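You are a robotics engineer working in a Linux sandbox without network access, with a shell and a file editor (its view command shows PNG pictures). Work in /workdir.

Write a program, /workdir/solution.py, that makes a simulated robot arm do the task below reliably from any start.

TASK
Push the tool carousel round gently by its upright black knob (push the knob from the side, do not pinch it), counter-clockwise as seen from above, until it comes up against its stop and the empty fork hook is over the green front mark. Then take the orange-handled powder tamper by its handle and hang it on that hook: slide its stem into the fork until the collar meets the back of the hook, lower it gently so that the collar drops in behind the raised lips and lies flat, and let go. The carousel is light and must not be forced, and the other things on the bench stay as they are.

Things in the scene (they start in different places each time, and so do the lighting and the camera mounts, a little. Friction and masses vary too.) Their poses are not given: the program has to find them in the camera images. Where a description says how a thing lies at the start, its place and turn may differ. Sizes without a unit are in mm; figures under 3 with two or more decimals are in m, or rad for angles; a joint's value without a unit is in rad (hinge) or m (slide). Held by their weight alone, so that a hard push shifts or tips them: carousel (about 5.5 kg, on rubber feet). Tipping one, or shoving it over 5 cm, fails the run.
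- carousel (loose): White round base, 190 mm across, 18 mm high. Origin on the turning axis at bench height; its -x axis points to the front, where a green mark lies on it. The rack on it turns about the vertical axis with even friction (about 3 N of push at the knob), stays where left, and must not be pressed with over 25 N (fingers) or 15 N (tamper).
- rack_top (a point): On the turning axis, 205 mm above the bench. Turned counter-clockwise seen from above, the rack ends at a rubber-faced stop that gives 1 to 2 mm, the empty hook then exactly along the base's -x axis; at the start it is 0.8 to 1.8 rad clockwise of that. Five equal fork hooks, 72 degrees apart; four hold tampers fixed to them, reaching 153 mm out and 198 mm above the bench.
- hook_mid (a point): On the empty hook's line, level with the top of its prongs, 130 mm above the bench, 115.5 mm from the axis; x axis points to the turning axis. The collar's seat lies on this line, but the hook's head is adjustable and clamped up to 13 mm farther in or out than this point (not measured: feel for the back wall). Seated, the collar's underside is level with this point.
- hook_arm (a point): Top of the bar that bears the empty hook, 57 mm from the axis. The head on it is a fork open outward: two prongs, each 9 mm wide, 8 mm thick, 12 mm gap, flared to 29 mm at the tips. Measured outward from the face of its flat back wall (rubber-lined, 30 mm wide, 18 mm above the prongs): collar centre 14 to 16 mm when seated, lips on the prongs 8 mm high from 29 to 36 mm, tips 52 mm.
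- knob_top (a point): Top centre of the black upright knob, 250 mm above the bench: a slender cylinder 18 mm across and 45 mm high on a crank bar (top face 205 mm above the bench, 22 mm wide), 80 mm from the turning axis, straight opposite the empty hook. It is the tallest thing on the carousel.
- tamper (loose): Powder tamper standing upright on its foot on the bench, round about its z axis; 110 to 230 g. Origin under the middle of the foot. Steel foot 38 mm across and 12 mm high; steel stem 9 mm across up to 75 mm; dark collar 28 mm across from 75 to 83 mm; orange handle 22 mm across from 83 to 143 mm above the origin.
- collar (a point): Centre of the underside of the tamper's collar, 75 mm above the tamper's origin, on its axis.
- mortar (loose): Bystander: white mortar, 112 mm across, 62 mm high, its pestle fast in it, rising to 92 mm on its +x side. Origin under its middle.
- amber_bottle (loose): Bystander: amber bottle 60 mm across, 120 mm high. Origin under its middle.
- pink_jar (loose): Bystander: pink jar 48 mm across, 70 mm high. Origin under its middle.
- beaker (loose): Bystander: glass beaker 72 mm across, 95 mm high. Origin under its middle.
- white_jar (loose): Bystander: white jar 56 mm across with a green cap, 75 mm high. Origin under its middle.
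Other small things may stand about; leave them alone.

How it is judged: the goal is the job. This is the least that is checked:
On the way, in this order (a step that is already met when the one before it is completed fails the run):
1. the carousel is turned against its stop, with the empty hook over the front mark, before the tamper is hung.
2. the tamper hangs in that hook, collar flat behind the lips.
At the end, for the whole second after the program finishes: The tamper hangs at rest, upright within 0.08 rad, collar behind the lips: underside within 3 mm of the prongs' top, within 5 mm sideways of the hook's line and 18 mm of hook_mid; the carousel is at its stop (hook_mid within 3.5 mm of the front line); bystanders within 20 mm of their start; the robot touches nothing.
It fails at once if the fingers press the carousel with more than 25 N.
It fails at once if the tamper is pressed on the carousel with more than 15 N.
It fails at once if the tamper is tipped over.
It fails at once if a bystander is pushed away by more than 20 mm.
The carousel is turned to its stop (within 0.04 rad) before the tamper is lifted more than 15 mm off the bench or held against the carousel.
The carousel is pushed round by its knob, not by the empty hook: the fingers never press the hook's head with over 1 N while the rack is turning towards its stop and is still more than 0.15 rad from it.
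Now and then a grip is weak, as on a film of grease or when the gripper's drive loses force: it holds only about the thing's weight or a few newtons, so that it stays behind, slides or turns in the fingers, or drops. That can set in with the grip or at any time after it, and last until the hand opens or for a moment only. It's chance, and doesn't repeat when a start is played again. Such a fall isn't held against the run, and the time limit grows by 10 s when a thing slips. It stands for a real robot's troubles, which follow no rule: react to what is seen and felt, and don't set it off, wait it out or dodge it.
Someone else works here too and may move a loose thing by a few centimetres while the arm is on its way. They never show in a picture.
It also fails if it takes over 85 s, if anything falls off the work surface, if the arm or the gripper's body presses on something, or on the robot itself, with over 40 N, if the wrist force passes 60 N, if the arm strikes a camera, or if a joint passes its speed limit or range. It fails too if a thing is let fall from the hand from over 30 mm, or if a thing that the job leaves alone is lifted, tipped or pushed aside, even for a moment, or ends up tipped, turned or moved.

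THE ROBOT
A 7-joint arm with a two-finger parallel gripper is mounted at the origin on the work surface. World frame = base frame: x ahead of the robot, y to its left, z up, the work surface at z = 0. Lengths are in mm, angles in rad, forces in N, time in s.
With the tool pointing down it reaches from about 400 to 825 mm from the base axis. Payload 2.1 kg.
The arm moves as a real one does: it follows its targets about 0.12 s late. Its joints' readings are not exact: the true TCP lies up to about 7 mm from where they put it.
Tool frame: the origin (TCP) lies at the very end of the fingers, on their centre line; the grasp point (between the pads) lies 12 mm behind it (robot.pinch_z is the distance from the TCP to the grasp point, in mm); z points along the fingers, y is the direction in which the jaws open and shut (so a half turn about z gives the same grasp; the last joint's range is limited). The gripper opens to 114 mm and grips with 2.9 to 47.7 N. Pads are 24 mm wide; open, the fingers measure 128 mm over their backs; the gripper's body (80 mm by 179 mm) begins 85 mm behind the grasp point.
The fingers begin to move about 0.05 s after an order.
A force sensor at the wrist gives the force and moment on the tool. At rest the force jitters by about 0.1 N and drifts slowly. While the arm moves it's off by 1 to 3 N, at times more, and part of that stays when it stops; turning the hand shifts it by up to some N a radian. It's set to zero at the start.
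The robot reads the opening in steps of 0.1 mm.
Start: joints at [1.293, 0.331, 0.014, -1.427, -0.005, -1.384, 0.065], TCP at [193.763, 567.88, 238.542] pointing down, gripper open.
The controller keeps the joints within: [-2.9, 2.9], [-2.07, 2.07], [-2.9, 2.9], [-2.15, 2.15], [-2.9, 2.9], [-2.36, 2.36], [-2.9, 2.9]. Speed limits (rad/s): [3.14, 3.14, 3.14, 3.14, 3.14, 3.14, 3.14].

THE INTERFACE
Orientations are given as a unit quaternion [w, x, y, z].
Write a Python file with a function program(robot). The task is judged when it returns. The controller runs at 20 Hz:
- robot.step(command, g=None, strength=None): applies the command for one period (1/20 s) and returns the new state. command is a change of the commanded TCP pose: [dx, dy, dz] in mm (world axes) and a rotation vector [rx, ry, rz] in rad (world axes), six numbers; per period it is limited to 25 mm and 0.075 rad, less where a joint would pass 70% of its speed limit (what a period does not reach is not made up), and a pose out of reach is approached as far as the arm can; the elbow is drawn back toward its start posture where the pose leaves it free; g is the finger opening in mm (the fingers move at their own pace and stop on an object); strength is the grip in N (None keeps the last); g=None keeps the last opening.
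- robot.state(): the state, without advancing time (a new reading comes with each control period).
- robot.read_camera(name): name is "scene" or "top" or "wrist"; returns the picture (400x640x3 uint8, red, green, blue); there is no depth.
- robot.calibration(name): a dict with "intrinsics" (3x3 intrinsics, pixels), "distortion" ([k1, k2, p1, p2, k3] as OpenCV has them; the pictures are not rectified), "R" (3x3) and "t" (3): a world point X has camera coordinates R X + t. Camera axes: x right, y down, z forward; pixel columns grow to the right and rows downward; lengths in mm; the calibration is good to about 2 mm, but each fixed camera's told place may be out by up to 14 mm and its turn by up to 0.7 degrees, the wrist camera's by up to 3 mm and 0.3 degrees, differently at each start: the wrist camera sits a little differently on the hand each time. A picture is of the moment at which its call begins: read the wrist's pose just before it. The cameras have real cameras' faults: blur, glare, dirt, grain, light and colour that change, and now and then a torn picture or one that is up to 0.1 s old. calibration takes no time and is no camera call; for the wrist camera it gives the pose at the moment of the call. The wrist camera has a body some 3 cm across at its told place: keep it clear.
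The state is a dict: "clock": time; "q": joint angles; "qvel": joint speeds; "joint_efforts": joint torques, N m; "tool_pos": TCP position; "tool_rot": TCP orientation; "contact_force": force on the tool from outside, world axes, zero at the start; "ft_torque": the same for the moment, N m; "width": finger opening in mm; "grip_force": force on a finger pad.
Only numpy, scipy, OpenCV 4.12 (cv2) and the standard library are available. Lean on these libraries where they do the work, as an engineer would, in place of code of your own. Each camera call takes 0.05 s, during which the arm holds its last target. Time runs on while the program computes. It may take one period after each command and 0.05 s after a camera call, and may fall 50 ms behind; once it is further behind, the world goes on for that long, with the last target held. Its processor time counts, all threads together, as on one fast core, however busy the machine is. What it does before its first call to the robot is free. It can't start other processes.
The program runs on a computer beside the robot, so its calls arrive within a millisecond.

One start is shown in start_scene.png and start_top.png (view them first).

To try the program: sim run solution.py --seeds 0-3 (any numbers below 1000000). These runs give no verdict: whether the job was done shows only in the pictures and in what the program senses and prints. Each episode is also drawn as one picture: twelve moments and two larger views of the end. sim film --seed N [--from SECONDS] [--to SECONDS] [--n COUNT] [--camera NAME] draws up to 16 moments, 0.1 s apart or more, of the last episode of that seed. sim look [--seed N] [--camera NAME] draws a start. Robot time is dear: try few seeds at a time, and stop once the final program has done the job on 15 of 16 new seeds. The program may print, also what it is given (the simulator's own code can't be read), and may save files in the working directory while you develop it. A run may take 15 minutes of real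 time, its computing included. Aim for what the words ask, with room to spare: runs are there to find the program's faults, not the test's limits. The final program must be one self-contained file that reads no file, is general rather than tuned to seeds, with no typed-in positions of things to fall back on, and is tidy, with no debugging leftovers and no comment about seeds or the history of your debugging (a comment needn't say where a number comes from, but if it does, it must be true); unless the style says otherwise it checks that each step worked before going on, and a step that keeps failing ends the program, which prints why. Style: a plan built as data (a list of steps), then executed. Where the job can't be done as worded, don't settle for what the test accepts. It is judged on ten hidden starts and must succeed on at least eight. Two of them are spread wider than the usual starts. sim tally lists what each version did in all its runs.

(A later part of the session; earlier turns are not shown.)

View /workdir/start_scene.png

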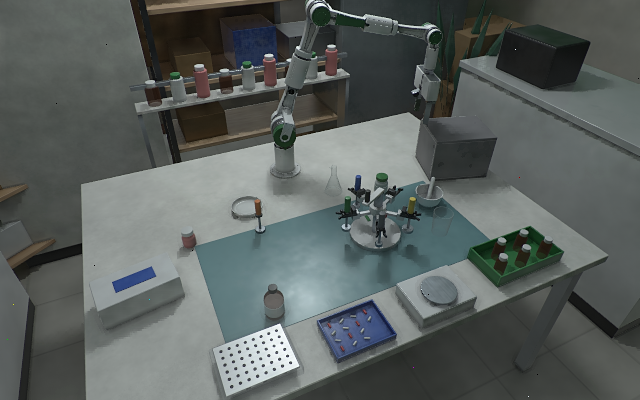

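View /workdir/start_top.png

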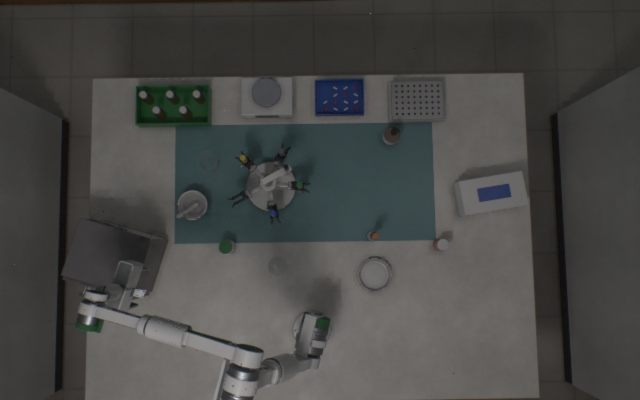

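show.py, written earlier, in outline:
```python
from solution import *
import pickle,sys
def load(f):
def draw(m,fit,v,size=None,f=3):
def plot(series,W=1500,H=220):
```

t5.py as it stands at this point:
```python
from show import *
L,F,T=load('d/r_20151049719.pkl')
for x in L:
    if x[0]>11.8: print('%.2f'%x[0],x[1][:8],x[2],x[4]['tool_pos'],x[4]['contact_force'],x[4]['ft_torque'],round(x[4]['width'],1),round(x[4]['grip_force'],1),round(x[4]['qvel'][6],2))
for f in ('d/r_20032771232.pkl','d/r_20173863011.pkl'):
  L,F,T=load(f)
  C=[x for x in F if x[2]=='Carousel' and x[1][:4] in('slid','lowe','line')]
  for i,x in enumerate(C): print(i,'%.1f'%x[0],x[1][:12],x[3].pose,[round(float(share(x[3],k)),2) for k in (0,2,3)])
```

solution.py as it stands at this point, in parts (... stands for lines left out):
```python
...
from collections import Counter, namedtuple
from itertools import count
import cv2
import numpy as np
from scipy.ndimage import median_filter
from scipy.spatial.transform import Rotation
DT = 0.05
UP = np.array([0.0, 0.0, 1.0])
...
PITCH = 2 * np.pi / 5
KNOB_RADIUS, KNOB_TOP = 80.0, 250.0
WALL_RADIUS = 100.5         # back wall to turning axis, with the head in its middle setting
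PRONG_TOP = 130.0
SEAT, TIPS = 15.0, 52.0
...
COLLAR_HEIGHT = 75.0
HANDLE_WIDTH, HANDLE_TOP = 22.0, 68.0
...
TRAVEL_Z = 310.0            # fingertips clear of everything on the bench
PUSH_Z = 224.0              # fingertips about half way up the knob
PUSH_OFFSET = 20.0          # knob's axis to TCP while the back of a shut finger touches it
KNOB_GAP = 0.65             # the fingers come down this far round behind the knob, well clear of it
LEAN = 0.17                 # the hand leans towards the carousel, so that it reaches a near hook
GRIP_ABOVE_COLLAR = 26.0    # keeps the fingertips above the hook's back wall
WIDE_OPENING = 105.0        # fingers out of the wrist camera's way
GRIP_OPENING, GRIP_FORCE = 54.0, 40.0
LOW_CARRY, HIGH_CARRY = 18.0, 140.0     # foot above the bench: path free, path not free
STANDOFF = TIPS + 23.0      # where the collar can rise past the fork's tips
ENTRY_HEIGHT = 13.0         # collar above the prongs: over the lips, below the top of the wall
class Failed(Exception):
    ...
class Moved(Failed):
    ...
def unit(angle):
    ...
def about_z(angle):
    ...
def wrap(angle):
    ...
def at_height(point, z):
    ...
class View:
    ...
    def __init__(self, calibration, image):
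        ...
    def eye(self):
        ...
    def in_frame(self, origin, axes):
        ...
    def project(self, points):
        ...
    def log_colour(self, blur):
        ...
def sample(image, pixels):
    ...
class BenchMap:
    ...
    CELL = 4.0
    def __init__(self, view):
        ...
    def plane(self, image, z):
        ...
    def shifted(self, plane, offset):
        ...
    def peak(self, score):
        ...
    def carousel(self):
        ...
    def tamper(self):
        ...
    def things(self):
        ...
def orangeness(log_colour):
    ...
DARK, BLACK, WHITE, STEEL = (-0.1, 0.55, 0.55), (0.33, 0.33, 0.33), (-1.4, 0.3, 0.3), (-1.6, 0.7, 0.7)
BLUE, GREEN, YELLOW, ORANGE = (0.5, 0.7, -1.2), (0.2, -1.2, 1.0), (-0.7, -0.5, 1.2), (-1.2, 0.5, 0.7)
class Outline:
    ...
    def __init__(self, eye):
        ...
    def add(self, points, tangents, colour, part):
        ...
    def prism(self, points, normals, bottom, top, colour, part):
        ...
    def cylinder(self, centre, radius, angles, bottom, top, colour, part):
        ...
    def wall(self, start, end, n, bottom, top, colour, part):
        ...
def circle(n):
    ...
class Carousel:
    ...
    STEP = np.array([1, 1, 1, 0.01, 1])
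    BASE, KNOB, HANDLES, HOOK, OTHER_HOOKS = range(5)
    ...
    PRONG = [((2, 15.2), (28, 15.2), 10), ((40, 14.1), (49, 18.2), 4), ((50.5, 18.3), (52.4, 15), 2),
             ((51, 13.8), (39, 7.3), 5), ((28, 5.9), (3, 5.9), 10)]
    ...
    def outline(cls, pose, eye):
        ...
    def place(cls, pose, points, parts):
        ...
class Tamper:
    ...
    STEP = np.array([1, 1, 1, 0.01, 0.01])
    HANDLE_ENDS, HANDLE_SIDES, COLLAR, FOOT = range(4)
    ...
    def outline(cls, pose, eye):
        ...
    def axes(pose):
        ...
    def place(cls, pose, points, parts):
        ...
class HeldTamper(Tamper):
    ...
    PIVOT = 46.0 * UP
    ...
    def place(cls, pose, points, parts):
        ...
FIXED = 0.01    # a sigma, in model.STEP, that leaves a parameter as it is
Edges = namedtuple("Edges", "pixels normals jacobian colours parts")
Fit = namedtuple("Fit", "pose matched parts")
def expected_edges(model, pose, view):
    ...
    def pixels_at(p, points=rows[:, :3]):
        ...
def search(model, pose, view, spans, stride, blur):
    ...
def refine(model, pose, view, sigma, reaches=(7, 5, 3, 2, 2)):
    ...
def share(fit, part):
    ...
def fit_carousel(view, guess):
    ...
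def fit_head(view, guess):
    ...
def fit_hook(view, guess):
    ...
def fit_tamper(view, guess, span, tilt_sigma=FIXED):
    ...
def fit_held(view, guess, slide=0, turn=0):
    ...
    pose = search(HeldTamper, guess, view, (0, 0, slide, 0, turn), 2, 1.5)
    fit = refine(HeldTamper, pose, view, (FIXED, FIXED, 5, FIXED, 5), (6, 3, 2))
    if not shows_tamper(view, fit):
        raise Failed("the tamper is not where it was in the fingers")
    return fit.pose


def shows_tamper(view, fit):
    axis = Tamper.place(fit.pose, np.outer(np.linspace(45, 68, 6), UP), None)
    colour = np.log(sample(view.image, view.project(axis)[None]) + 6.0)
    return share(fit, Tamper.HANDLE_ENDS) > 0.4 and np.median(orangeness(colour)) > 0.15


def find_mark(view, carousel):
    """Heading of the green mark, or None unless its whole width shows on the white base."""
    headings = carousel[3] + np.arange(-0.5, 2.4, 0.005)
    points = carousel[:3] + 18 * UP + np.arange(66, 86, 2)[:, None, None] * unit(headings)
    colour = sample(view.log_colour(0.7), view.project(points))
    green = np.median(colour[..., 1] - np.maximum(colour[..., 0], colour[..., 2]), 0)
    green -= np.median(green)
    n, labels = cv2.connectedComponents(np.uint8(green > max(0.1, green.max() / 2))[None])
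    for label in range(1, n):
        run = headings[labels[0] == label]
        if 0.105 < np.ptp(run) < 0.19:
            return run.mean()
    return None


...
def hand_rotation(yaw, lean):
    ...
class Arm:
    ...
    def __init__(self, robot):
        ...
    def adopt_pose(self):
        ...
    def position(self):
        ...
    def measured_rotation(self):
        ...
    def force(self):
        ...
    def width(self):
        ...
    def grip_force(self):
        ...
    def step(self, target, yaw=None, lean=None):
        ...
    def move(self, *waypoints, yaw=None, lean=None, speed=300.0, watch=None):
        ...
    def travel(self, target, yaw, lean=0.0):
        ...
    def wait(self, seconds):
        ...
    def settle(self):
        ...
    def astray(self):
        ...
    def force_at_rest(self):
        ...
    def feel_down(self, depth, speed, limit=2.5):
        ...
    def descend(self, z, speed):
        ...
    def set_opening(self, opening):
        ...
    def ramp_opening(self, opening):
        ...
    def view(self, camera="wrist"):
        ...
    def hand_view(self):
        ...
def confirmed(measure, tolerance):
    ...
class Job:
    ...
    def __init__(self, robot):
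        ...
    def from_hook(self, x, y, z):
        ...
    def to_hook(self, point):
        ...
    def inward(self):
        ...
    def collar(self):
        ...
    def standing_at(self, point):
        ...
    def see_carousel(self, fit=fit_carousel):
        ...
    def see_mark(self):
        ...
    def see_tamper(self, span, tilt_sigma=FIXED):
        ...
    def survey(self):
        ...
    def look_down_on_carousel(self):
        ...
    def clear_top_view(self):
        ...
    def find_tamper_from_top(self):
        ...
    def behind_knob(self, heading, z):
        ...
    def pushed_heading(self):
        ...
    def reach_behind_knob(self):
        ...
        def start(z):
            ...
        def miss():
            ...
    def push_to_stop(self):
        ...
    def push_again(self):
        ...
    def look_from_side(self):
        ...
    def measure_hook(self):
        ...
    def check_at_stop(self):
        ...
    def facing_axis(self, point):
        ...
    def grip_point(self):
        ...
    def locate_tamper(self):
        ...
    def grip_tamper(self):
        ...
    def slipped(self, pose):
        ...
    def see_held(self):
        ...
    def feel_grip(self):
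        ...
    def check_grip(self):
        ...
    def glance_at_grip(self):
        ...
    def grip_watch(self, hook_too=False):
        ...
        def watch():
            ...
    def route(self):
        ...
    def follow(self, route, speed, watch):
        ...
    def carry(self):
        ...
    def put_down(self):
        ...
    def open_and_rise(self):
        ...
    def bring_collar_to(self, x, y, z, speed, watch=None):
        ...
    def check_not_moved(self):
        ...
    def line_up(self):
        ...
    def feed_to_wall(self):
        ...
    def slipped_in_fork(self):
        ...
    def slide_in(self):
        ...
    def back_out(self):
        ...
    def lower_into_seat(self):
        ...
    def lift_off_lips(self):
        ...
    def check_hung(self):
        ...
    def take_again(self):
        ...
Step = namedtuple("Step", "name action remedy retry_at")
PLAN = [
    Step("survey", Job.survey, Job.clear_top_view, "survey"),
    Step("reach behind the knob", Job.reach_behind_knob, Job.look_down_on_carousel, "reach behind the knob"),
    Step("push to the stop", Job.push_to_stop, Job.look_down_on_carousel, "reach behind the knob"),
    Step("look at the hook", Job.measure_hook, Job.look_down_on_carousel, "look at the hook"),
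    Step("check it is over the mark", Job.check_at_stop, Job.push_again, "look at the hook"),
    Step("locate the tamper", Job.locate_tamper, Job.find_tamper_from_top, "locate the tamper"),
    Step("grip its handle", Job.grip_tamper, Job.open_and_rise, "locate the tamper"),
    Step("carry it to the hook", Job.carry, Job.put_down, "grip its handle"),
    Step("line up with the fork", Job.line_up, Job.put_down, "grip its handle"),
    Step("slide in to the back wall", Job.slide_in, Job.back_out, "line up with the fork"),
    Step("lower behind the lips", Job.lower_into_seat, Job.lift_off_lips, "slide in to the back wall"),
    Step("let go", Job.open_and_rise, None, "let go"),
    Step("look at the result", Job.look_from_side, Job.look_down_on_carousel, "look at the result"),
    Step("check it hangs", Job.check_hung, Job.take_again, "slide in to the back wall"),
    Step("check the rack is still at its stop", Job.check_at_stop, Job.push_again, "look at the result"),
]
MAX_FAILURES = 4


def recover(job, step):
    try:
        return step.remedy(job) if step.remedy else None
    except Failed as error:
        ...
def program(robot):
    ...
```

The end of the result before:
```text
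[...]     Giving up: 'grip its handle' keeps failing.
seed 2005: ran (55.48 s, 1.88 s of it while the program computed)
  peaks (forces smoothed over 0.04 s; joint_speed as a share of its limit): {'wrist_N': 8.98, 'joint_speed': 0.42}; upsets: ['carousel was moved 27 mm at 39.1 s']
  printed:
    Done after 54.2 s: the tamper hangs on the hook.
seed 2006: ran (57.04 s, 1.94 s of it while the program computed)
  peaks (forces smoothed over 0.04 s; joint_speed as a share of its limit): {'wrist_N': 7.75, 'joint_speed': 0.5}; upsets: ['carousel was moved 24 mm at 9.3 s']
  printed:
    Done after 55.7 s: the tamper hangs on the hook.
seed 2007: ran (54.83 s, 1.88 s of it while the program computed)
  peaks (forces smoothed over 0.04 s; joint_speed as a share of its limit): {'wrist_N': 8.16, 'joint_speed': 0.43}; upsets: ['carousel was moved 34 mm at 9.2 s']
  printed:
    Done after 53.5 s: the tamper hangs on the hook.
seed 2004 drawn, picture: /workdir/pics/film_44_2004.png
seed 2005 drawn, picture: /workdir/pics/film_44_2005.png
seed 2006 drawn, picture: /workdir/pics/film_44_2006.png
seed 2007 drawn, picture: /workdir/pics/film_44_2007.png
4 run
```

```bash
cd /workdir; sed -e 's/^MAX_FAILURES = 4/MAX_FAILURES = 2/' solution.py | cat - devtail.py > dev.py; cp pics/film_44_2004.png d/f2004.png; sim run dev.py --seeds 2004 | tee d/out; cat > t5.py <<'E'
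from show import *
import re
L,F,T=load(re.search(r'd/r_\d+.pkl',open('d/out').read()).group())
S=[x for x in F if x[2]!='Carousel']
for i,x in enumerate(S): print(i,'%.1f'%x[0],x[1][:12],x[2],x[3].pose,[round(float(share(x[3],k)),2) for k in range(4)],np.median(orangeness(np.log(sample(x[4].image,x[4].project(Tamper.place(x[3].pose,np.outer(np.linspace(45,68,6),UP),None))[None])+6.))).round(2))
S=[S[i] for i in np.linspace(0,len(S)-1,12).astype(int)]
ims=[draw(x[2],x[3],x[4],(320,600),3) for x in S]
for im,x in zip(ims,S): cv2.putText(im,'%.1f'%x[0],(5,20),0,.7,(0,255,255))
cv2.imwrite('d/z.png',np.vstack([np.hstack(ims[:6]),np.hstack(ims[6:12])]))
E
python3 t5.py
```

View /workdir/d/z.png

View /workdir/d/f2004.png

```text
seed 2004: ran (44.93 s, 1.43 s of it while the program computed)
  peaks (forces smoothed over 0.04 s; joint_speed as a share of its limit): {'wrist_N': 8.4, 'joint_speed': 0.36}; upsets: ['carousel was moved 35 mm at 9.6 s']
  printed:
    d/r_20835925015.pkl
      5.4 survey         car [670.04 -85.26   0.52   1.96  -0.  ] h1.955 front None
     13.9 reach behind t car [674.24 -50.9    1.6    1.96   0.  ] h1.957 front 3.203
     22.3 push to the st car [674.24 -50.9    1.6    3.26   0.  ] h3.263 front 3.203
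     24.4 look at the ho car [673.25 -51.62  -0.24   3.2   11.87] h3.204 front 3.211
     26.9 locate the tam tamper [ 419.53 -347.83   74.76   -0.     -0.  ] 
     31.6 grip its handl held [  2.9    0.47 -25.72] collar/hook [159.95 279.52 -55.01] w21.2 gf40
     35.1 carry it to th held [  2.9    0.47 -25.72] collar/hook [109.24 111.71 -36.84] w21.2 gf40
    35.4 s, carry it to the hook: the tamper is not where it was in the fingers
     38.2 R:put_down     tamper [ 459.32 -176.91   74.76    0.      0.  ] 
     42.4 grip its handl held [  2.95   0.55 -25.95] collar/hook [109.22 111.41 -54.99] w21.2 gf40
     43.2 carry it to th held [  2.95   0.55 -25.95] collar/hook [109.33 111.03 -39.82] w21.2 gf40
    43.5 s, carry it to the hook: the tamper is not where it was in the fingers
    Giving up: 'carry it to the hook' keeps failing.
seed 2004 drawn, picture: /workdir/pics/film_45_2004.png
1 run
0 26.9 locate the t Tamper [ 419.575 -347.81    74.762   -0.      -0.   ] [0.84, 0.7, 1.0, 1.0] 0.48
1 27.0 locate the t Tamper [ 419.486 -347.857   74.762   -0.      -0.   ] [0.81, 0.6, 1.0, 1.0] 0.51
2 28.3 grip its han Tamper [ 418.922 -347.607   74.762   -0.      -0.   ] [0.72, 0.85, 1.0, 0.83] 0.3
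3 28.4 grip its han Tamper [ 418.898 -347.708   74.762   -0.      -0.   ] [0.66, 0.75, 1.0, 0.83] 0.34
4 30.5 grip its han Tamper [ 418.71  -347.422   74.762   -0.      -0.   ] [0.62, 0.95, 1.0, 0.71] 0.3
5 30.6 grip its han Tamper [ 418.709 -347.478   74.762   -0.      -0.   ] [0.72, 0.85, 1.0, 0.75] 0.3
6 31.6 grip its han Tamper [  2.89   0.51 -25.72  -0.     0.  ] [0.72, 0.35, 1.0, 0.88] 0.17
7 31.7 grip its han Tamper [  2.901   0.424 -25.72   -0.      0.   ] [0.66, 0.45, 1.0, 0.96] 0.22
8 31.7 grip its han HeldTamper [  2.895   0.467 -25.991  -0.      0.005] [0.69, 0.55, 1.0, 0.88] 0.16
9 31.8 grip its han HeldTamper [  2.895   0.467 -25.979  -0.      0.004] [0.69, 0.2, 1.0, 0.96] 0.2
10 32.0 carry it to  HeldTamper [  2.895   0.467 -26.2    -0.      0.005] [0.72, 0.2, 1.0, 0.92] 0.12
11 32.2 carry it to  HeldTamper [  2.895   0.467 -26.04   -0.      0.005] [0.62, 0.15, 1.0, 0.92] 0.14
12 32.2 carry it to  HeldTamper [  2.895   0.467 -26.199  -0.      0.006] [0.62, 0.4, 1.0, 0.88] 0.2
13 32.3 carry it to  HeldTamper [  2.895   0.467 -26.368  -0.      0.008] [0.62, 0.4, 1.0, 0.88] 0.18
14 32.3 carry it to  HeldTamper [  2.895   0.467 -26.414  -0.      0.007] [0.5, 0.45, 1.0, 0.92] 0.22
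15 32.6 carry it to  HeldTamper [  2.895   0.467 -26.436  -0.      0.008] [0.69, 0.25, 1.0, 0.92] 0.2
16 32.6 carry it to  HeldTamper [  2.895   0.467 -26.445  -0.      0.007] [0.5, 0.25, 1.0, 0.96] 0.18
17 32.7 carry it to  HeldTamper [  2.895   0.467 -26.496  -0.      0.007] [0.62, 0.4, 1.0, 0.96] 0.24
18 32.9 carry it to  HeldTamper [  2.895   0.467 -26.414  -0.      0.007] [0.62, 0.4, 1.0, 0.92] 0.13
19 32.9 carry it to  HeldTamper [  2.895   0.467 -26.435  -0.      0.006] [0.53, 0.3, 1.0, 0.92] 0.18
20 33.0 carry it to  HeldTamper [  2.895   0.467 -26.451  -0.      0.007] [0.69, 0.3, 1.0, 0.92] 0.17
21 33.2 carry it to  HeldTamper [  2.895   0.467 -26.468  -0.      0.007] [0.5, 0.25, 1.0, 0.92] 0.29
22 33.4 carry it to  HeldTamper [  2.895   0.467 -26.17   -0.      0.007] [0.78, 0.4, 1.0, 0.92] 0.1
23 33.6 carry it to  HeldTamper [  2.895   0.467 -26.358  -0.      0.005] [0.75, 0.3, 1.0, 0.92] 0.21
24 33.8 carry it to  HeldTamper [  2.895   0.467 -26.321  -0.      0.007] [0.69, 0.3, 1.0, 0.92] 0.2
25 34.0 carry it to  HeldTamper [  2.895   0.467 -26.348  -0.      0.008] [0.75, 0.25, 1.0, 0.92] 0.2
26 34.2 carry it to  HeldTamper [  2.895   0.467 -26.384  -0.      0.007] [0.81, 0.3, 1.0, 0.92] 0.16
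27 34.2 carry it to  HeldTamper [  2.895   0.467 -26.431  -0.      0.008] [0.72, 0.3, 1.0, 0.96] 0.11
28 34.3 carry it to  HeldTamper [  2.895   0.467 -26.332  -0.      0.008] [0.75, 0.45, 1.0, 0.96] 0.14
29 34.3 carry it to  HeldTamper [  2.895   0.467 -26.381  -0.      0.007] [0.69, 0.2, 1.0, 0.92] 0.17
30 34.5 carry it to  HeldTamper [  2.895   0.467 -26.46   -0.      0.008] [0.72, 0.35, 1.0, 0.92] 0.22
31 34.7 carry it to  HeldTamper [  2.895   0.467 -26.408  -0.      0.009] [0.75, 0.4, 1.0, 0.88] 0.14
32 34.9 carry it to  HeldTamper [  2.895   0.467 -26.476  -0.      0.01 ] [0.78, 0.4, 1.0, 0.92] 0.14
33 35.1 carry it to  HeldTamper [  2.895   0.467 -26.468   0.      0.01 ] [0.75, 0.25, 1.0, 0.92] 0.12
34 35.2 carry it to  HeldTamper [  2.895   0.467 -26.55   -0.      0.01 ] [0.75, 0.4, 1.0, 0.88] 0.09
35 35.2 carry it to  HeldTamper [  2.895   0.467 -26.556   0.      0.01 ] [0.75, 0.25, 1.0, 0.96] 0.06
36 35.3 carry it to  HeldTamper [  2.895   0.467 -26.54   -0.      0.011] [0.72, 0.45, 1.0, 0.88] 0.06
37 35.3 carry it to  HeldTamper [  2.895   0.467 -26.541  -0.      0.011] [0.84, 0.25, 1.0, 0.92] 0.06
38 35.4 carry it to  HeldTamper [  2.895   0.467 -26.576  -0.      0.01 ] [0.72, 0.25, 1.0, 0.92] 0.18
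39 39.2 grip its han Tamper [ 459.042 -176.582   74.762   -0.      -0.   ] [0.78, 0.75, 1.0, 0.83] 0.38
40 39.2 grip its han Tamper [ 459.083 -176.478   74.762   -0.      -0.   ] [0.84, 0.75, 1.0, 0.83] 0.37
41 41.4 grip its han Tamper [ 458.92  -176.331   74.762   -0.       0.   ] [0.62, 0.95, 1.0, 0.71] 0.33
42 41.4 grip its han Tamper [ 458.864 -176.356   74.762   -0.      -0.   ] [0.69, 0.95, 1.0, 0.75] 0.39
43 42.5 grip its han Tamper [  2.969   0.571 -25.947  -0.      0.   ] [0.59, 0.3, 1.0, 0.83] 0.16
44 42.5 grip its han Tamper [  2.937   0.539 -25.947  -0.      0.   ] [0.62, 0.3, 1.0, 0.75] 0.19
45 42.6 grip its han HeldTamper [  2.953   0.555 -26.184  -0.      0.004] [0.66, 0.35, 1.0, 0.79] 0.17
46 42.6 grip its han HeldTamper [  2.953   0.555 -26.214  -0.      0.006] [0.69, 0.35, 1.0, 0.83] 0.07
47 42.7 grip its han HeldTamper [  2.953   0.555 -26.251  -0.      0.003] [0.62, 0.4, 1.0, 0.92] 0.17
48 42.9 carry it to  HeldTamper [  2.953   0.555 -26.226  -0.      0.003] [0.66, 0.4, 1.0, 0.88] 0.14
49 42.9 carry it to  HeldTamper [  2.953   0.555 -26.374   0.      0.006] [0.69, 0.3, 1.0, 0.83] 0.18
50 43.0 carry it to  HeldTamper [  2.953   0.555 -26.343  -0.      0.005] [0.56, 0.15, 1.0, 0.88] 0.13
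51 43.0 carry it to  HeldTamper [  2.953   0.555 -26.266   0.      0.006] [0.56, 0.25, 1.0, 0.83] 0.11
52 43.2 carry it to  HeldTamper [  2.953   0.555 -26.502   0.      0.007] [0.59, 0.35, 1.0, 0.88] -0.03
53 43.3 carry it to  HeldTamper [  2.953   0.555 -26.622  -0.      0.008] [0.59, 0.4, 1.0, 0.83] 0.03
54 43.3 carry it to  HeldTamper [  2.953   0.555 -26.603  -0.      0.008] [0.59, 0.2, 1.0, 0.88] -0.03
55 43.4 carry it to  HeldTamper [  2.953   0.555 -26.53    0.      0.009] [0.72, 0.3, 1.0, 0.88] 0.12
56 43.4 carry it to  HeldTamper [  2.953   0.555 -26.635  -0.      0.008] [0.62, 0.3, 1.0, 0.88] 0.09
57 43.5 carry it to  HeldTamper [  2.953   0.555 -26.608  -0.      0.008] [0.62, 0.35, 1.0, 0.79] 0.11
```

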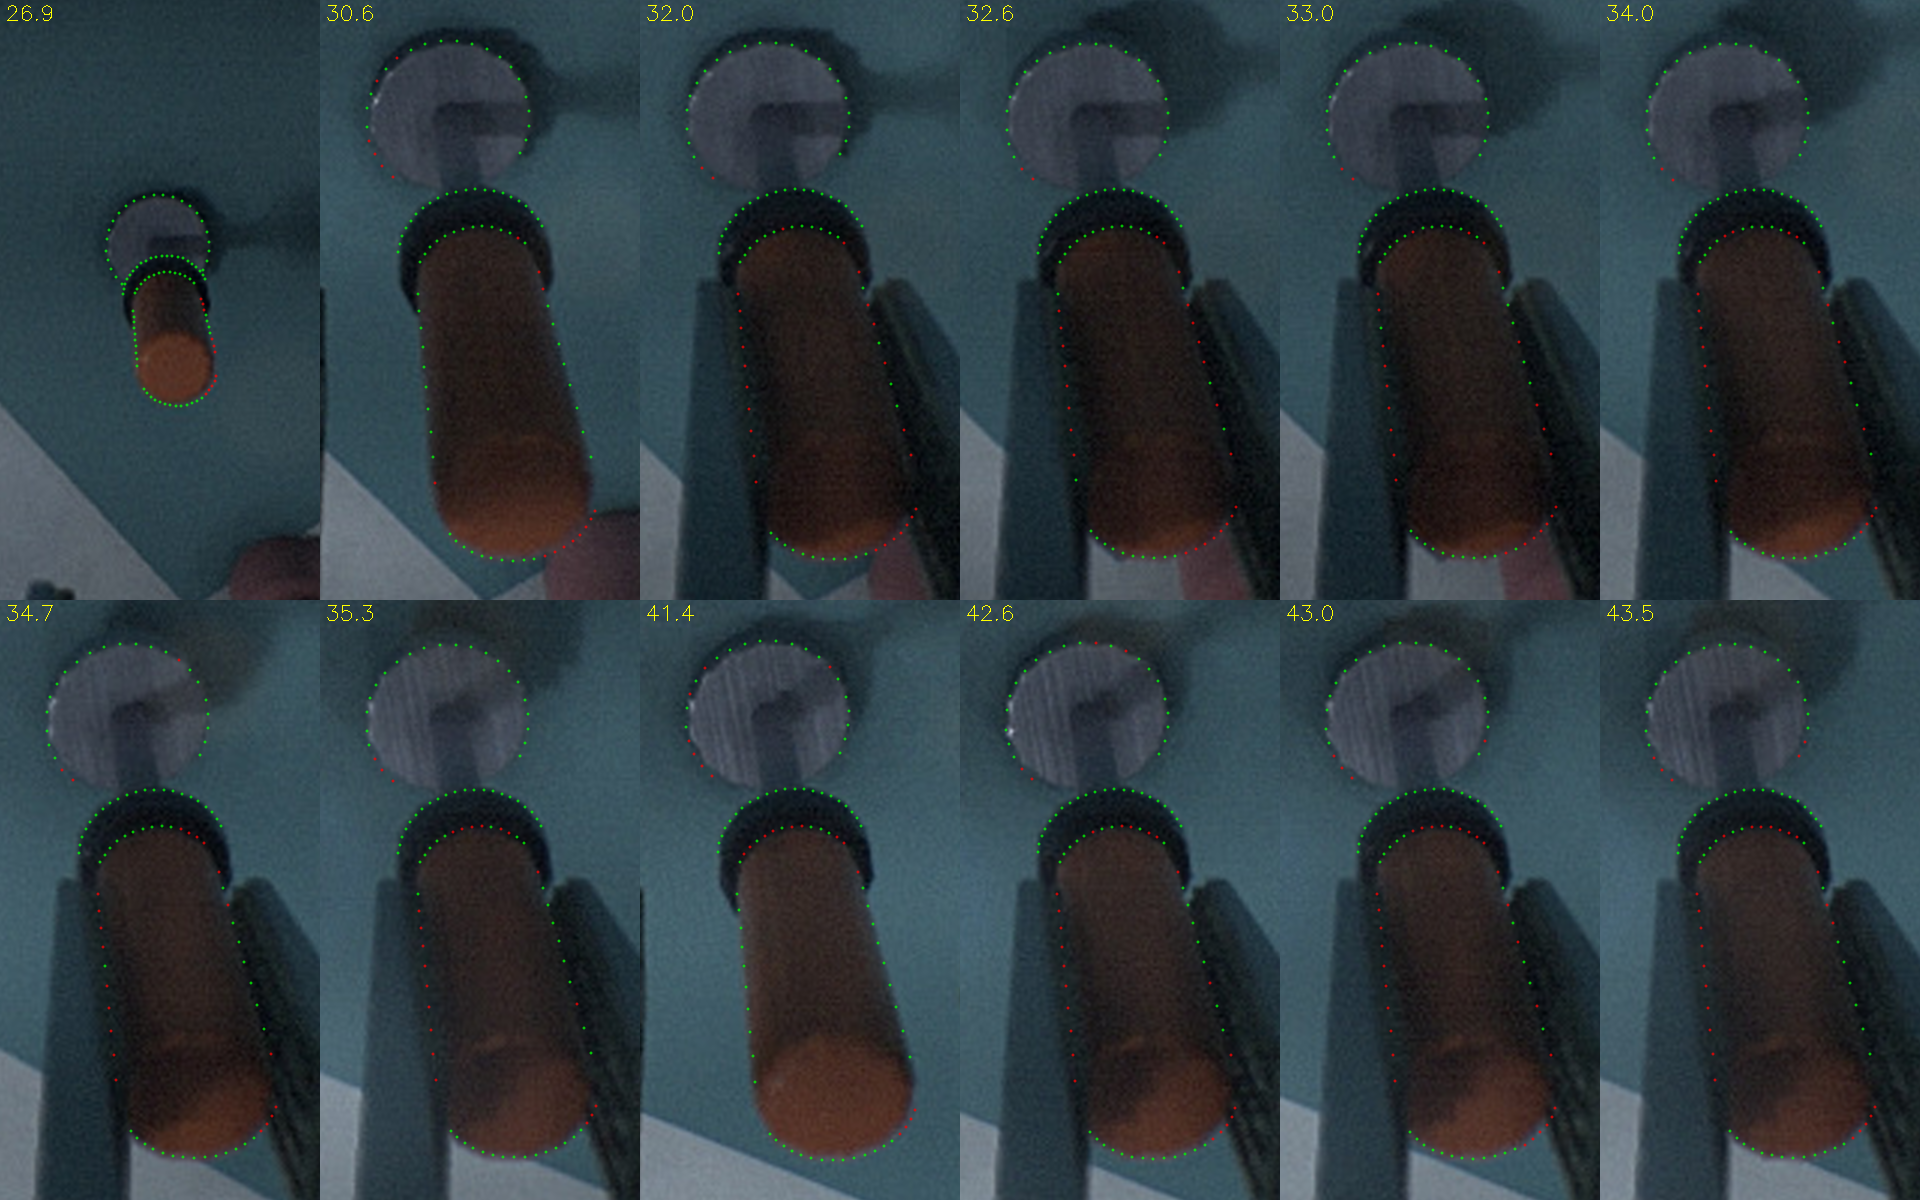

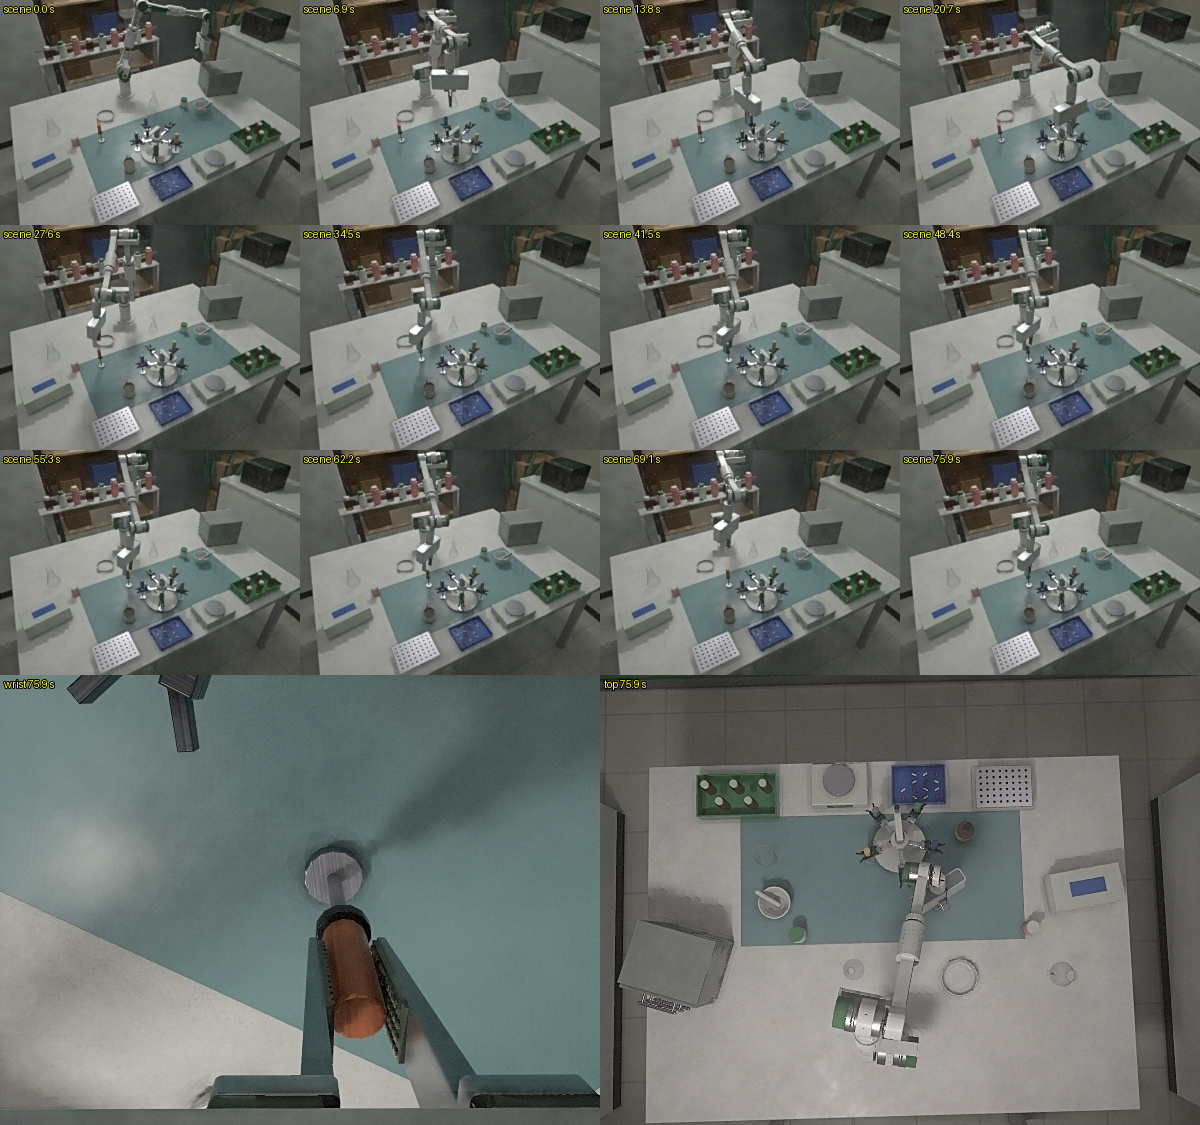

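```bash
cd /workdir; python3 - <<'E'
s=open('solution.py').read()
i=s.index("def shows_tamper"); j=s.index("def find_mark")
s=s[:i]+'''def shows_tamper(view, fit):
    """Whether enough of the outline was found, round a handle that is redder than the picture at large."""
    ends, collar, foot = (share(fit, part) for part in (Tamper.HANDLE_ENDS, Tamper.COLLAR, Tamper.FOOT))
    axis = Tamper.place(fit.pose, np.outer(np.linspace(15, 68, 12), UP), None)
    handle, picture = (np.median(np.log(pixels + 6.0) @ (1, -1, 0))
                       for pixels in (sample(view.image, view.project(axis)[None]), view.image[::16, ::16]))
    return handle > picture + 0.08 and (ends > 0.5 or ends + collar + foot > 1.5)


'''+s[j:]
open('solution.py','w').write(s)
E
cat > t10.py <<'E'
from show import *
import glob,collections
rng=np.random.default_rng(0)
def deg(v,mode):
    im=v.image.astype(np.float32)
    if mode=='dim_blue': im=im*np.array([.45,.52,.62])+np.array([9,11,14])
    if mode=='warm': im=im*np.array([1.25,1.05,.85])+10
    if mode=='haze': im=cv2.GaussianBlur(im,(0,0),1.0)*.55+60
    if mode=='bright': im=im*1.7
    if mode!='none': im=im+rng.normal(0,3,im.shape)
    w=v.in_frame(np.zeros(3),np.eye(3)); w.image=np.clip(im,0,255).astype(np.uint8); return w
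res=collections.defaultdict(list)
for f in sorted(glob.glob('d/r_2*'))+glob.glob('d/r_187*')+glob.glob('d/r_1[89][68]3*')+glob.glob('d/r_191*'):
    L,F,T=load(f); seen=collections.Counter()
    for t,n,m,fit,v,p0 in F:
        key=(n[:12],m); seen[key]+=1
        if seen[key]%3!=1 or seen[key]>7 or n.startswith('R:'): continue
        for mode in ('none','dim_blue','warm','haze','bright'):
            w=deg(v,mode); p=fit.pose; off=np.r_[rng.uniform(-20,20,2),0,0,0]
            try:
                if m=='Carousel' and n[:4] in('surv','reac','look'): q=fit_carousel(w,p+off); e=np.linalg.norm((q-p)[:2]); k='car '+n[:5]
                elif m=='Carousel' and n[:4]=='line': q=fit_hook(w,p+off); e=np.linalg.norm((q-p)[:2]); k='hook'
                elif m=='Tamper': k='tamp '+n[:5]; q=fit_tamper(w,p+off*(abs(p[0])>50),40 if abs(p[0])>50 else 5,5. if 'hangs' in n else FIXED); e=np.linalg.norm((q-p)[:2])
                elif m=='HeldTamper': k='held '+n[:5]; q=fit_held(w,p,36,24); e=abs(q-p)[2]
                else: continue
            except Failed: e=np.nan; k={'Carousel':'hook' if n[:4]=='line' else 'car '+n[:5],'Tamper':'tamp '+n[:5],'HeldTamper':'held '+n[:5]}[m]
            res[k,mode].append(e)
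            if n.startswith('look at the h') and e==e:
                mk=find_mark(w,q); res['mark',mode].append(np.nan if mk is None else abs(mk-q[3])*100)
                try: res['head',mode].append(abs(fit_head(w,q)[4]-fit_head(v,q)[4]))
                except Failed: res['head',mode].append(np.nan)
for k in sorted({k for k,m in res}):
    print('%-11s'%k,*['| %s n%d fail%d bad%d'%(m,len(r),np.isnan(r).sum(),(r>2.5).sum()) for m in ('none','dim_blue','warm','haze','bright') for r in [np.array(res[k,m])]])
E
OMP_NUM_THREADS=1 python3 t10.py
```

```text
car look    | none n19 fail0 bad0 | dim_blue n19 fail0 bad0 | warm n19 fail0 bad0 | haze n19 fail0 bad0 | bright n19 fail0 bad0
car reach   | none n20 fail0 bad0 | dim_blue n20 fail0 bad0 | warm n20 fail0 bad0 | haze n20 fail1 bad0 | bright n20 fail0 bad0
car surve   | none n10 fail0 bad0 | dim_blue n10 fail0 bad0 | warm n10 fail0 bad0 | haze n10 fail0 bad0 | bright n10 fail0 bad0
head        | none n14 fail0 bad0 | dim_blue n14 fail0 bad0 | warm n14 fail0 bad0 | haze n14 fail0 bad0 | bright n14 fail0 bad0
held carry  | none n27 fail0 bad0 | dim_blue n27 fail0 bad0 | warm n27 fail0 bad0 | haze n27 fail0 bad0 | bright n27 fail0 bad0
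held grip   | none n11 fail0 bad0 | dim_blue n11 fail0 bad0 | warm n11 fail0 bad0 | haze n11 fail0 bad0 | bright n11 fail0 bad0
held line   | none n20 fail0 bad0 | dim_blue n20 fail0 bad0 | warm n20 fail0 bad0 | haze n20 fail0 bad0 | bright n20 fail0 bad0
held lower  | none n9 fail0 bad0 | dim_blue n9 fail0 bad0 | warm n9 fail0 bad0 | haze n9 fail1 bad0 | bright n9 fail0 bad0
held slide  | none n9 fail0 bad0 | dim_blue n9 fail0 bad0 | warm n9 fail0 bad0 | haze n9 fail0 bad0 | bright n9 fail0 bad0
hook        | none n20 fail0 bad0 | dim_blue n20 fail0 bad0 | warm n20 fail0 bad0 | haze n20 fail0 bad0 | bright n20 fail0 bad0
mark        | none n14 fail0 bad0 | dim_blue n14 fail0 bad0 | warm n14 fail0 bad0 | haze n14 fail1 bad0 | bright n14 fail0 bad0
tamp check  | none n9 fail0 bad0 | dim_blue n9 fail0 bad1 | warm n9 fail0 bad0 | haze n9 fail0 bad0 | bright n9 fail0 bad0
tamp grip   | none n20 fail0 bad0 | dim_blue n20 fail0 bad0 | warm n20 fail0 bad0 | haze n20 fail0 bad0 | bright n20 fail0 bad0
tamp locat  | none n9 fail0 bad0 | dim_blue n9 fail0 bad0 | warm n9 fail0 bad0 | haze n9 fail0 bad0 | bright n9 fail0 bad0
```

```bash
cd /workdir; md5sum solution.py; awk 'length>120' solution.py; sim run solution.py --seeds 2004; sim run solution.py --seeds 3000-3003; sim run solution.py --seeds 3004-3007
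```

```text
a5b683615cb0d8e51e294db504645948  solution.py
seed 2004: ran (59.22 s, 1.87 s of it while the program computed)
  peaks (forces smoothed over 0.04 s; joint_speed as a share of its limit): {'wrist_N': 8.83, 'joint_speed': 0.36}; upsets: ['carousel was moved 35 mm at 9.6 s']
  printed:
    32.0 s, carry it to the hook: the grip has weakened to 13 N
    Done after 57.9 s: the tamper hangs on the hook.
seed 2004 drawn, picture: /workdir/pics/film_46_2004.png
1 run
seed 3000: ran (54.27 s, 1.52 s of it while the program computed)
  peaks (forces smoothed over 0.04 s; joint_speed as a share of its limit): {'wrist_N': 8.59, 'joint_speed': 0.43}; upsets: ['carousel was moved 17 mm at 9.7 s']
  printed:
    Done after 53.0 s: the tamper hangs on the hook.
seed 3001: ran (50.87 s, 1.87 s of it while the program computed)
  peaks (forces smoothed over 0.04 s; joint_speed as a share of its limit): {'wrist_N': 7.93, 'joint_speed': 0.36}
  printed:
    Done after 49.6 s: the tamper hangs on the hook.
seed 3002: ran (62.58 s, 1.58 s of it while the program computed)
  peaks (forces smoothed over 0.04 s; joint_speed as a share of its limit): {'wrist_N': 7.85, 'joint_speed': 0.4}
  printed:
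    32.5 s, carry it to the hook: the grip has weakened to 22 N
    Done after 61.3 s: the tamper hangs on the hook.
seed 3003: ran (53.58 s, 1.73 s of it while the program computed)
  peaks (forces smoothed over 0.04 s; joint_speed as a share of its limit): {'wrist_N': 8.39, 'joint_speed': 0.43}
  printed:
    Done after 52.3 s: the tamper hangs on the hook.
seed 3000 drawn, picture: /workdir/pics/film_50_3000.png
seed 3001 drawn, picture: /workdir/pics/film_50_3001.png
seed 3002 drawn, picture: /workdir/pics/film_50_3002.png
seed 3003 drawn, picture: /workdir/pics/film_50_3003.png
4 run
seed 3004: ran (53.23 s, 1.78 s of it while the program computed)
  peaks (forces smoothed over 0.04 s; joint_speed as a share of its limit): {'wrist_N': 7.56, 'joint_speed': 0.47}
  printed:
    Done after 51.9 s: the tamper hangs on the hook.
seed 3005: ran (51.22 s, 1.92 s of it while the program computed)
  peaks (forces smoothed over 0.04 s; joint_speed as a share of its limit): {'wrist_N': 9.29, 'joint_speed': 0.39}; upsets: ['carousel was moved 35 mm at 34.3 s']
  printed:
    Done after 49.9 s: the tamper hangs on the hook.
seed 3006: ran (61.87 s, 1.92 s of it while the program computed)
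  peaks (forces smoothed over 0.04 s; joint_speed as a share of its limit): {'wrist_N': 7.84, 'joint_speed': 0.47}; upsets: ['carousel was moved 27 mm at 38.1 s']
  printed:
    53.6 s, check it hangs: the wrist picture does not match the tamper
    Done after 60.6 s: the tamper hangs on the hook.
seed 3007: ran (56.23 s, 1.43 s of it while the program computed)
  peaks (forces smoothed over 0.04 s; joint_speed as a share of its limit): {'wrist_N': 7.95, 'joint_speed': 0.48}
  printed:
    30.1 s, grip its handle: the wrist picture does not match the tamper
    39.1 s, grip its handle: the wrist picture does not match the tamper
    46.6 s, grip its handle: the wrist picture does not match the tamper
    54.9 s, grip its handle: the wrist picture does not match the tamper
    Giving up: 'grip its handle' keeps failing.
seed 3004 drawn, picture: /workdir/pics/film_54_3004.png
seed 3005 drawn, picture: /workdir/pics/film_54_3005.png
seed 3006 drawn, picture: /workdir/pics/film_54_3006.png
seed 3007 drawn, picture: /workdir/pics/film_54_3007.png
4 run
```

```bash
cd /workdir; cp pics/film_54_3006.png d/f3006.png; sed -e 's/^MAX_FAILURES = 4/MAX_FAILURES = 1/' solution.py | cat - devtail.py > dev.py; sim run dev.py --seeds 3006-3007 | tee d/out; cat > t5.py <<'E'
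from show import *
import re
ims=[]
for f in re.findall(r'd/r_\d+.pkl',open('d/out').read()):
  L,F,T=load(f)
  S=[x for x in F if x[2]=='Tamper']
  for i,x in enumerate(S): print(i,'%.1f'%x[0],x[1][:12],x[2],x[3].pose,[round(float(share(x[3],k)),2) for k in range(4)],shows_tamper(x[4],x[3]))
  S=[S[i] for i in (0,2,4,-3,-2,-1)]
  for x in S: im=draw(x[2],x[3],x[4],(320,600),3); cv2.putText(im,'%.1f'%x[0],(5,20),0,.7,(0,255,255)); ims.append(im)
cv2.imwrite('d/z.png',np.vstack([np.hstack(ims[:6]),np.hstack(ims[6:12])]))
E
python3 t5.py
```

View /workdir/d/z.png

```text
seed 3006: ran (55.6 s, 2.2 s of it while the program computed)
  peaks (forces smoothed over 0.04 s; joint_speed as a share of its limit): {'wrist_N': 8.16, 'joint_speed': 0.47}; upsets: ['carousel was moved 27 mm at 38.2 s']
  printed:
    d/r_21389608999.pkl
      5.0 survey         car [643.73  57.34   2.39   1.34   0.  ] h1.344 front 3.042
     11.2 reach behind t car [647.4   59.02   2.6    1.34   0.  ] h1.345 front 3.042
     21.3 push to the st car [647.4   59.02   2.6    3.09   0.  ] h3.086 front 3.042
     23.5 look at the ho car [645.77  56.07   2.41   3.04   1.56] h3.041 front 3.041
     26.1 locate the tam tamper [ 424.71 -326.2    77.41   -0.     -0.  ] 
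     31.1 grip its handl held [  2.83  -0.16 -25.83] collar/hook [ 80.68 400.92 -55.  ] w21.2 gf40
     37.3 carry it to th held [  2.83  -0.16 -25.83] collar/hook [ 92.52  54.67 -36.95] w21.2 gf40
     41.7 line up with t car [664.38  73.06   2.41   3.04   1.56] h3.036 front 3.041 held [  2.83  -0.16 -25.83] collar/hook [75.14 -0.08 12.94] w21.2 gf40
     46.7 slide in to th held [  2.83  -0.16 -25.83] collar/hook [14.59 -0.26 12.31] w21.2 gf40
     48.9 lower behind t held [  2.83  -0.16 -25.83] collar/hook [14.83  0.22  0.35] w21.2 gf40
     53.2 look at the re car [665.72  73.36   2.29   4.3    1.56] h4.296 front 3.041
     53.2 check it hangs tamper [618.43 -33.73 132.29   0.     0.  ] [15.  0.  0.]
    54.0 s, check it hangs: the wrist picture does not match the tamper
    Giving up: 'check it hangs' keeps failing.
seed 3007: ran (31.4 s, 1.4 s of it while the program computed)
  peaks (forces smoothed over 0.04 s; joint_speed as a share of its limit): {'wrist_N': 8.0, 'joint_speed': 0.48}
  printed:
    d/r_21389557458.pkl
      4.7 survey         car [646.14 128.5    2.51   1.78  -0.  ] h1.775 front None
     10.4 reach behind t car [646.64 129.02   3.67   1.78  -0.  ] h1.776 front 3.191
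     19.7 push to the st car [646.64 129.02   3.67   3.27  -0.  ] h3.269 front 3.191
     21.8 look at the ho car [648.09 127.     3.65   3.2   -6.24] h3.201 front 3.193
     24.5 locate the tam tamper [ 492.77 -266.34   78.65   -0.     -0.  ] 
    30.0 s, grip its handle: the wrist picture does not match the tamper
    Giving up: 'grip its handle' keeps failing.
seed 3006 drawn, picture: /workdir/pics/film_56_3006.png
seed 3007 drawn, picture: /workdir/pics/film_56_3007.png
2 run
0 26.1 locate the t Tamper [ 424.624 -326.295   77.411   -0.      -0.   ] [0.56, 0.95, 1.0, 0.88] True
1 26.2 locate the t Tamper [ 424.797 -326.111   77.411   -0.      -0.   ] [0.66, 0.85, 1.0, 0.88] True
2 27.6 grip its han Tamper [ 424.202 -325.18    77.411   -0.      -0.   ] [0.59, 0.6, 1.0, 0.62] True
3 27.6 grip its han Tamper [ 424.247 -325.19    77.411   -0.      -0.   ] [0.59, 0.7, 1.0, 0.67] True
4 29.8 grip its han Tamper [ 423.74  -324.353   77.411   -0.      -0.   ] [0.56, 0.95, 1.0, 0.25] True
5 29.8 grip its han Tamper [ 423.797 -324.441   77.411   -0.      -0.   ] [0.69, 0.95, 0.95, 0.33] True
6 31.1 grip its han Tamper [  2.827  -0.07  -25.828  -0.      0.   ] [0.62, 0.5, 1.0, 0.5] True
7 31.2 grip its han Tamper [  2.838  -0.242 -25.828  -0.      0.   ] [0.62, 0.45, 1.0, 0.42] True
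8 53.8 check it han Tamper [612.088 -53.736 132.288  -0.048  -0.008] [0.31, 0.45, 0.36, 0.21] False
9 53.9 check it han Tamper [630.138 -11.568 132.288   0.065   0.022] [0.59, 0.4, 0.68, 0.08] True
10 53.9 check it han Tamper [631.023 -10.6   132.288   0.084   0.007] [0.69, 0.5, 0.64, 0.12] True
11 54.0 check it han Tamper [614.82  -52.333 132.288  -0.07   -0.004] [0.38, 0.3, 0.36, 0.12] False
12 54.0 check it han Tamper [630.712 -12.069 132.288   0.068   0.031] [0.44, 0.0, 0.64, 0.25] False
0 24.6 locate the t Tamper [ 492.767 -266.361   78.645   -0.      -0.   ] [0.75, 0.65, 1.0, 0.79] True
1 24.6 locate the t Tamper [ 492.778 -266.321   78.645   -0.      -0.   ] [0.75, 0.75, 1.0, 0.83] True
2 26.2 grip its han Tamper [ 492.117 -266.287   78.645   -0.      -0.   ] [0.59, 0.9, 1.0, 0.62] True
3 26.2 grip its han Tamper [ 492.134 -266.377   78.645   -0.      -0.   ] [0.59, 0.9, 1.0, 0.67] True
4 28.4 grip its han Tamper [ 491.709 -264.997   78.645   -0.      -0.   ] [0.53, 0.75, 0.41, 0.33] True
5 28.4 grip its han Tamper [ 491.794 -265.041   78.645   -0.      -0.   ] [0.5, 0.7, 0.55, 0.33] False
6 28.5 grip its han Tamper [ 491.811 -265.081   78.645   -0.      -0.   ] [0.5, 0.65, 0.59, 0.33] False
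7 28.5 grip its han Tamper [ 491.727 -265.011   78.645   -0.      -0.   ] [0.53, 0.7, 0.55, 0.33] True
8 29.8 grip its han Tamper [  2.593  -0.761 -25.754   0.      0.   ] [0.38, 0.05, 0.73, 0.29] False
9 29.9 grip its han Tamper [  2.659  -0.741 -25.754   0.      0.   ] [0.38, 0.05, 0.73, 0.29] False
10 29.9 grip its han Tamper [  2.555  -0.82  -25.754   0.      0.   ] [0.34, 0.05, 0.73, 0.29] False
11 30.0 grip its han Tamper [  2.633  -0.76  -25.754   0.      0.   ] [0.38, 0.0, 0.73, 0.29] False
12 30.0 grip its han Tamper [  2.609  -0.747 -25.754   0.      0.   ] [0.38, 0.0, 0.73, 0.29] False
```

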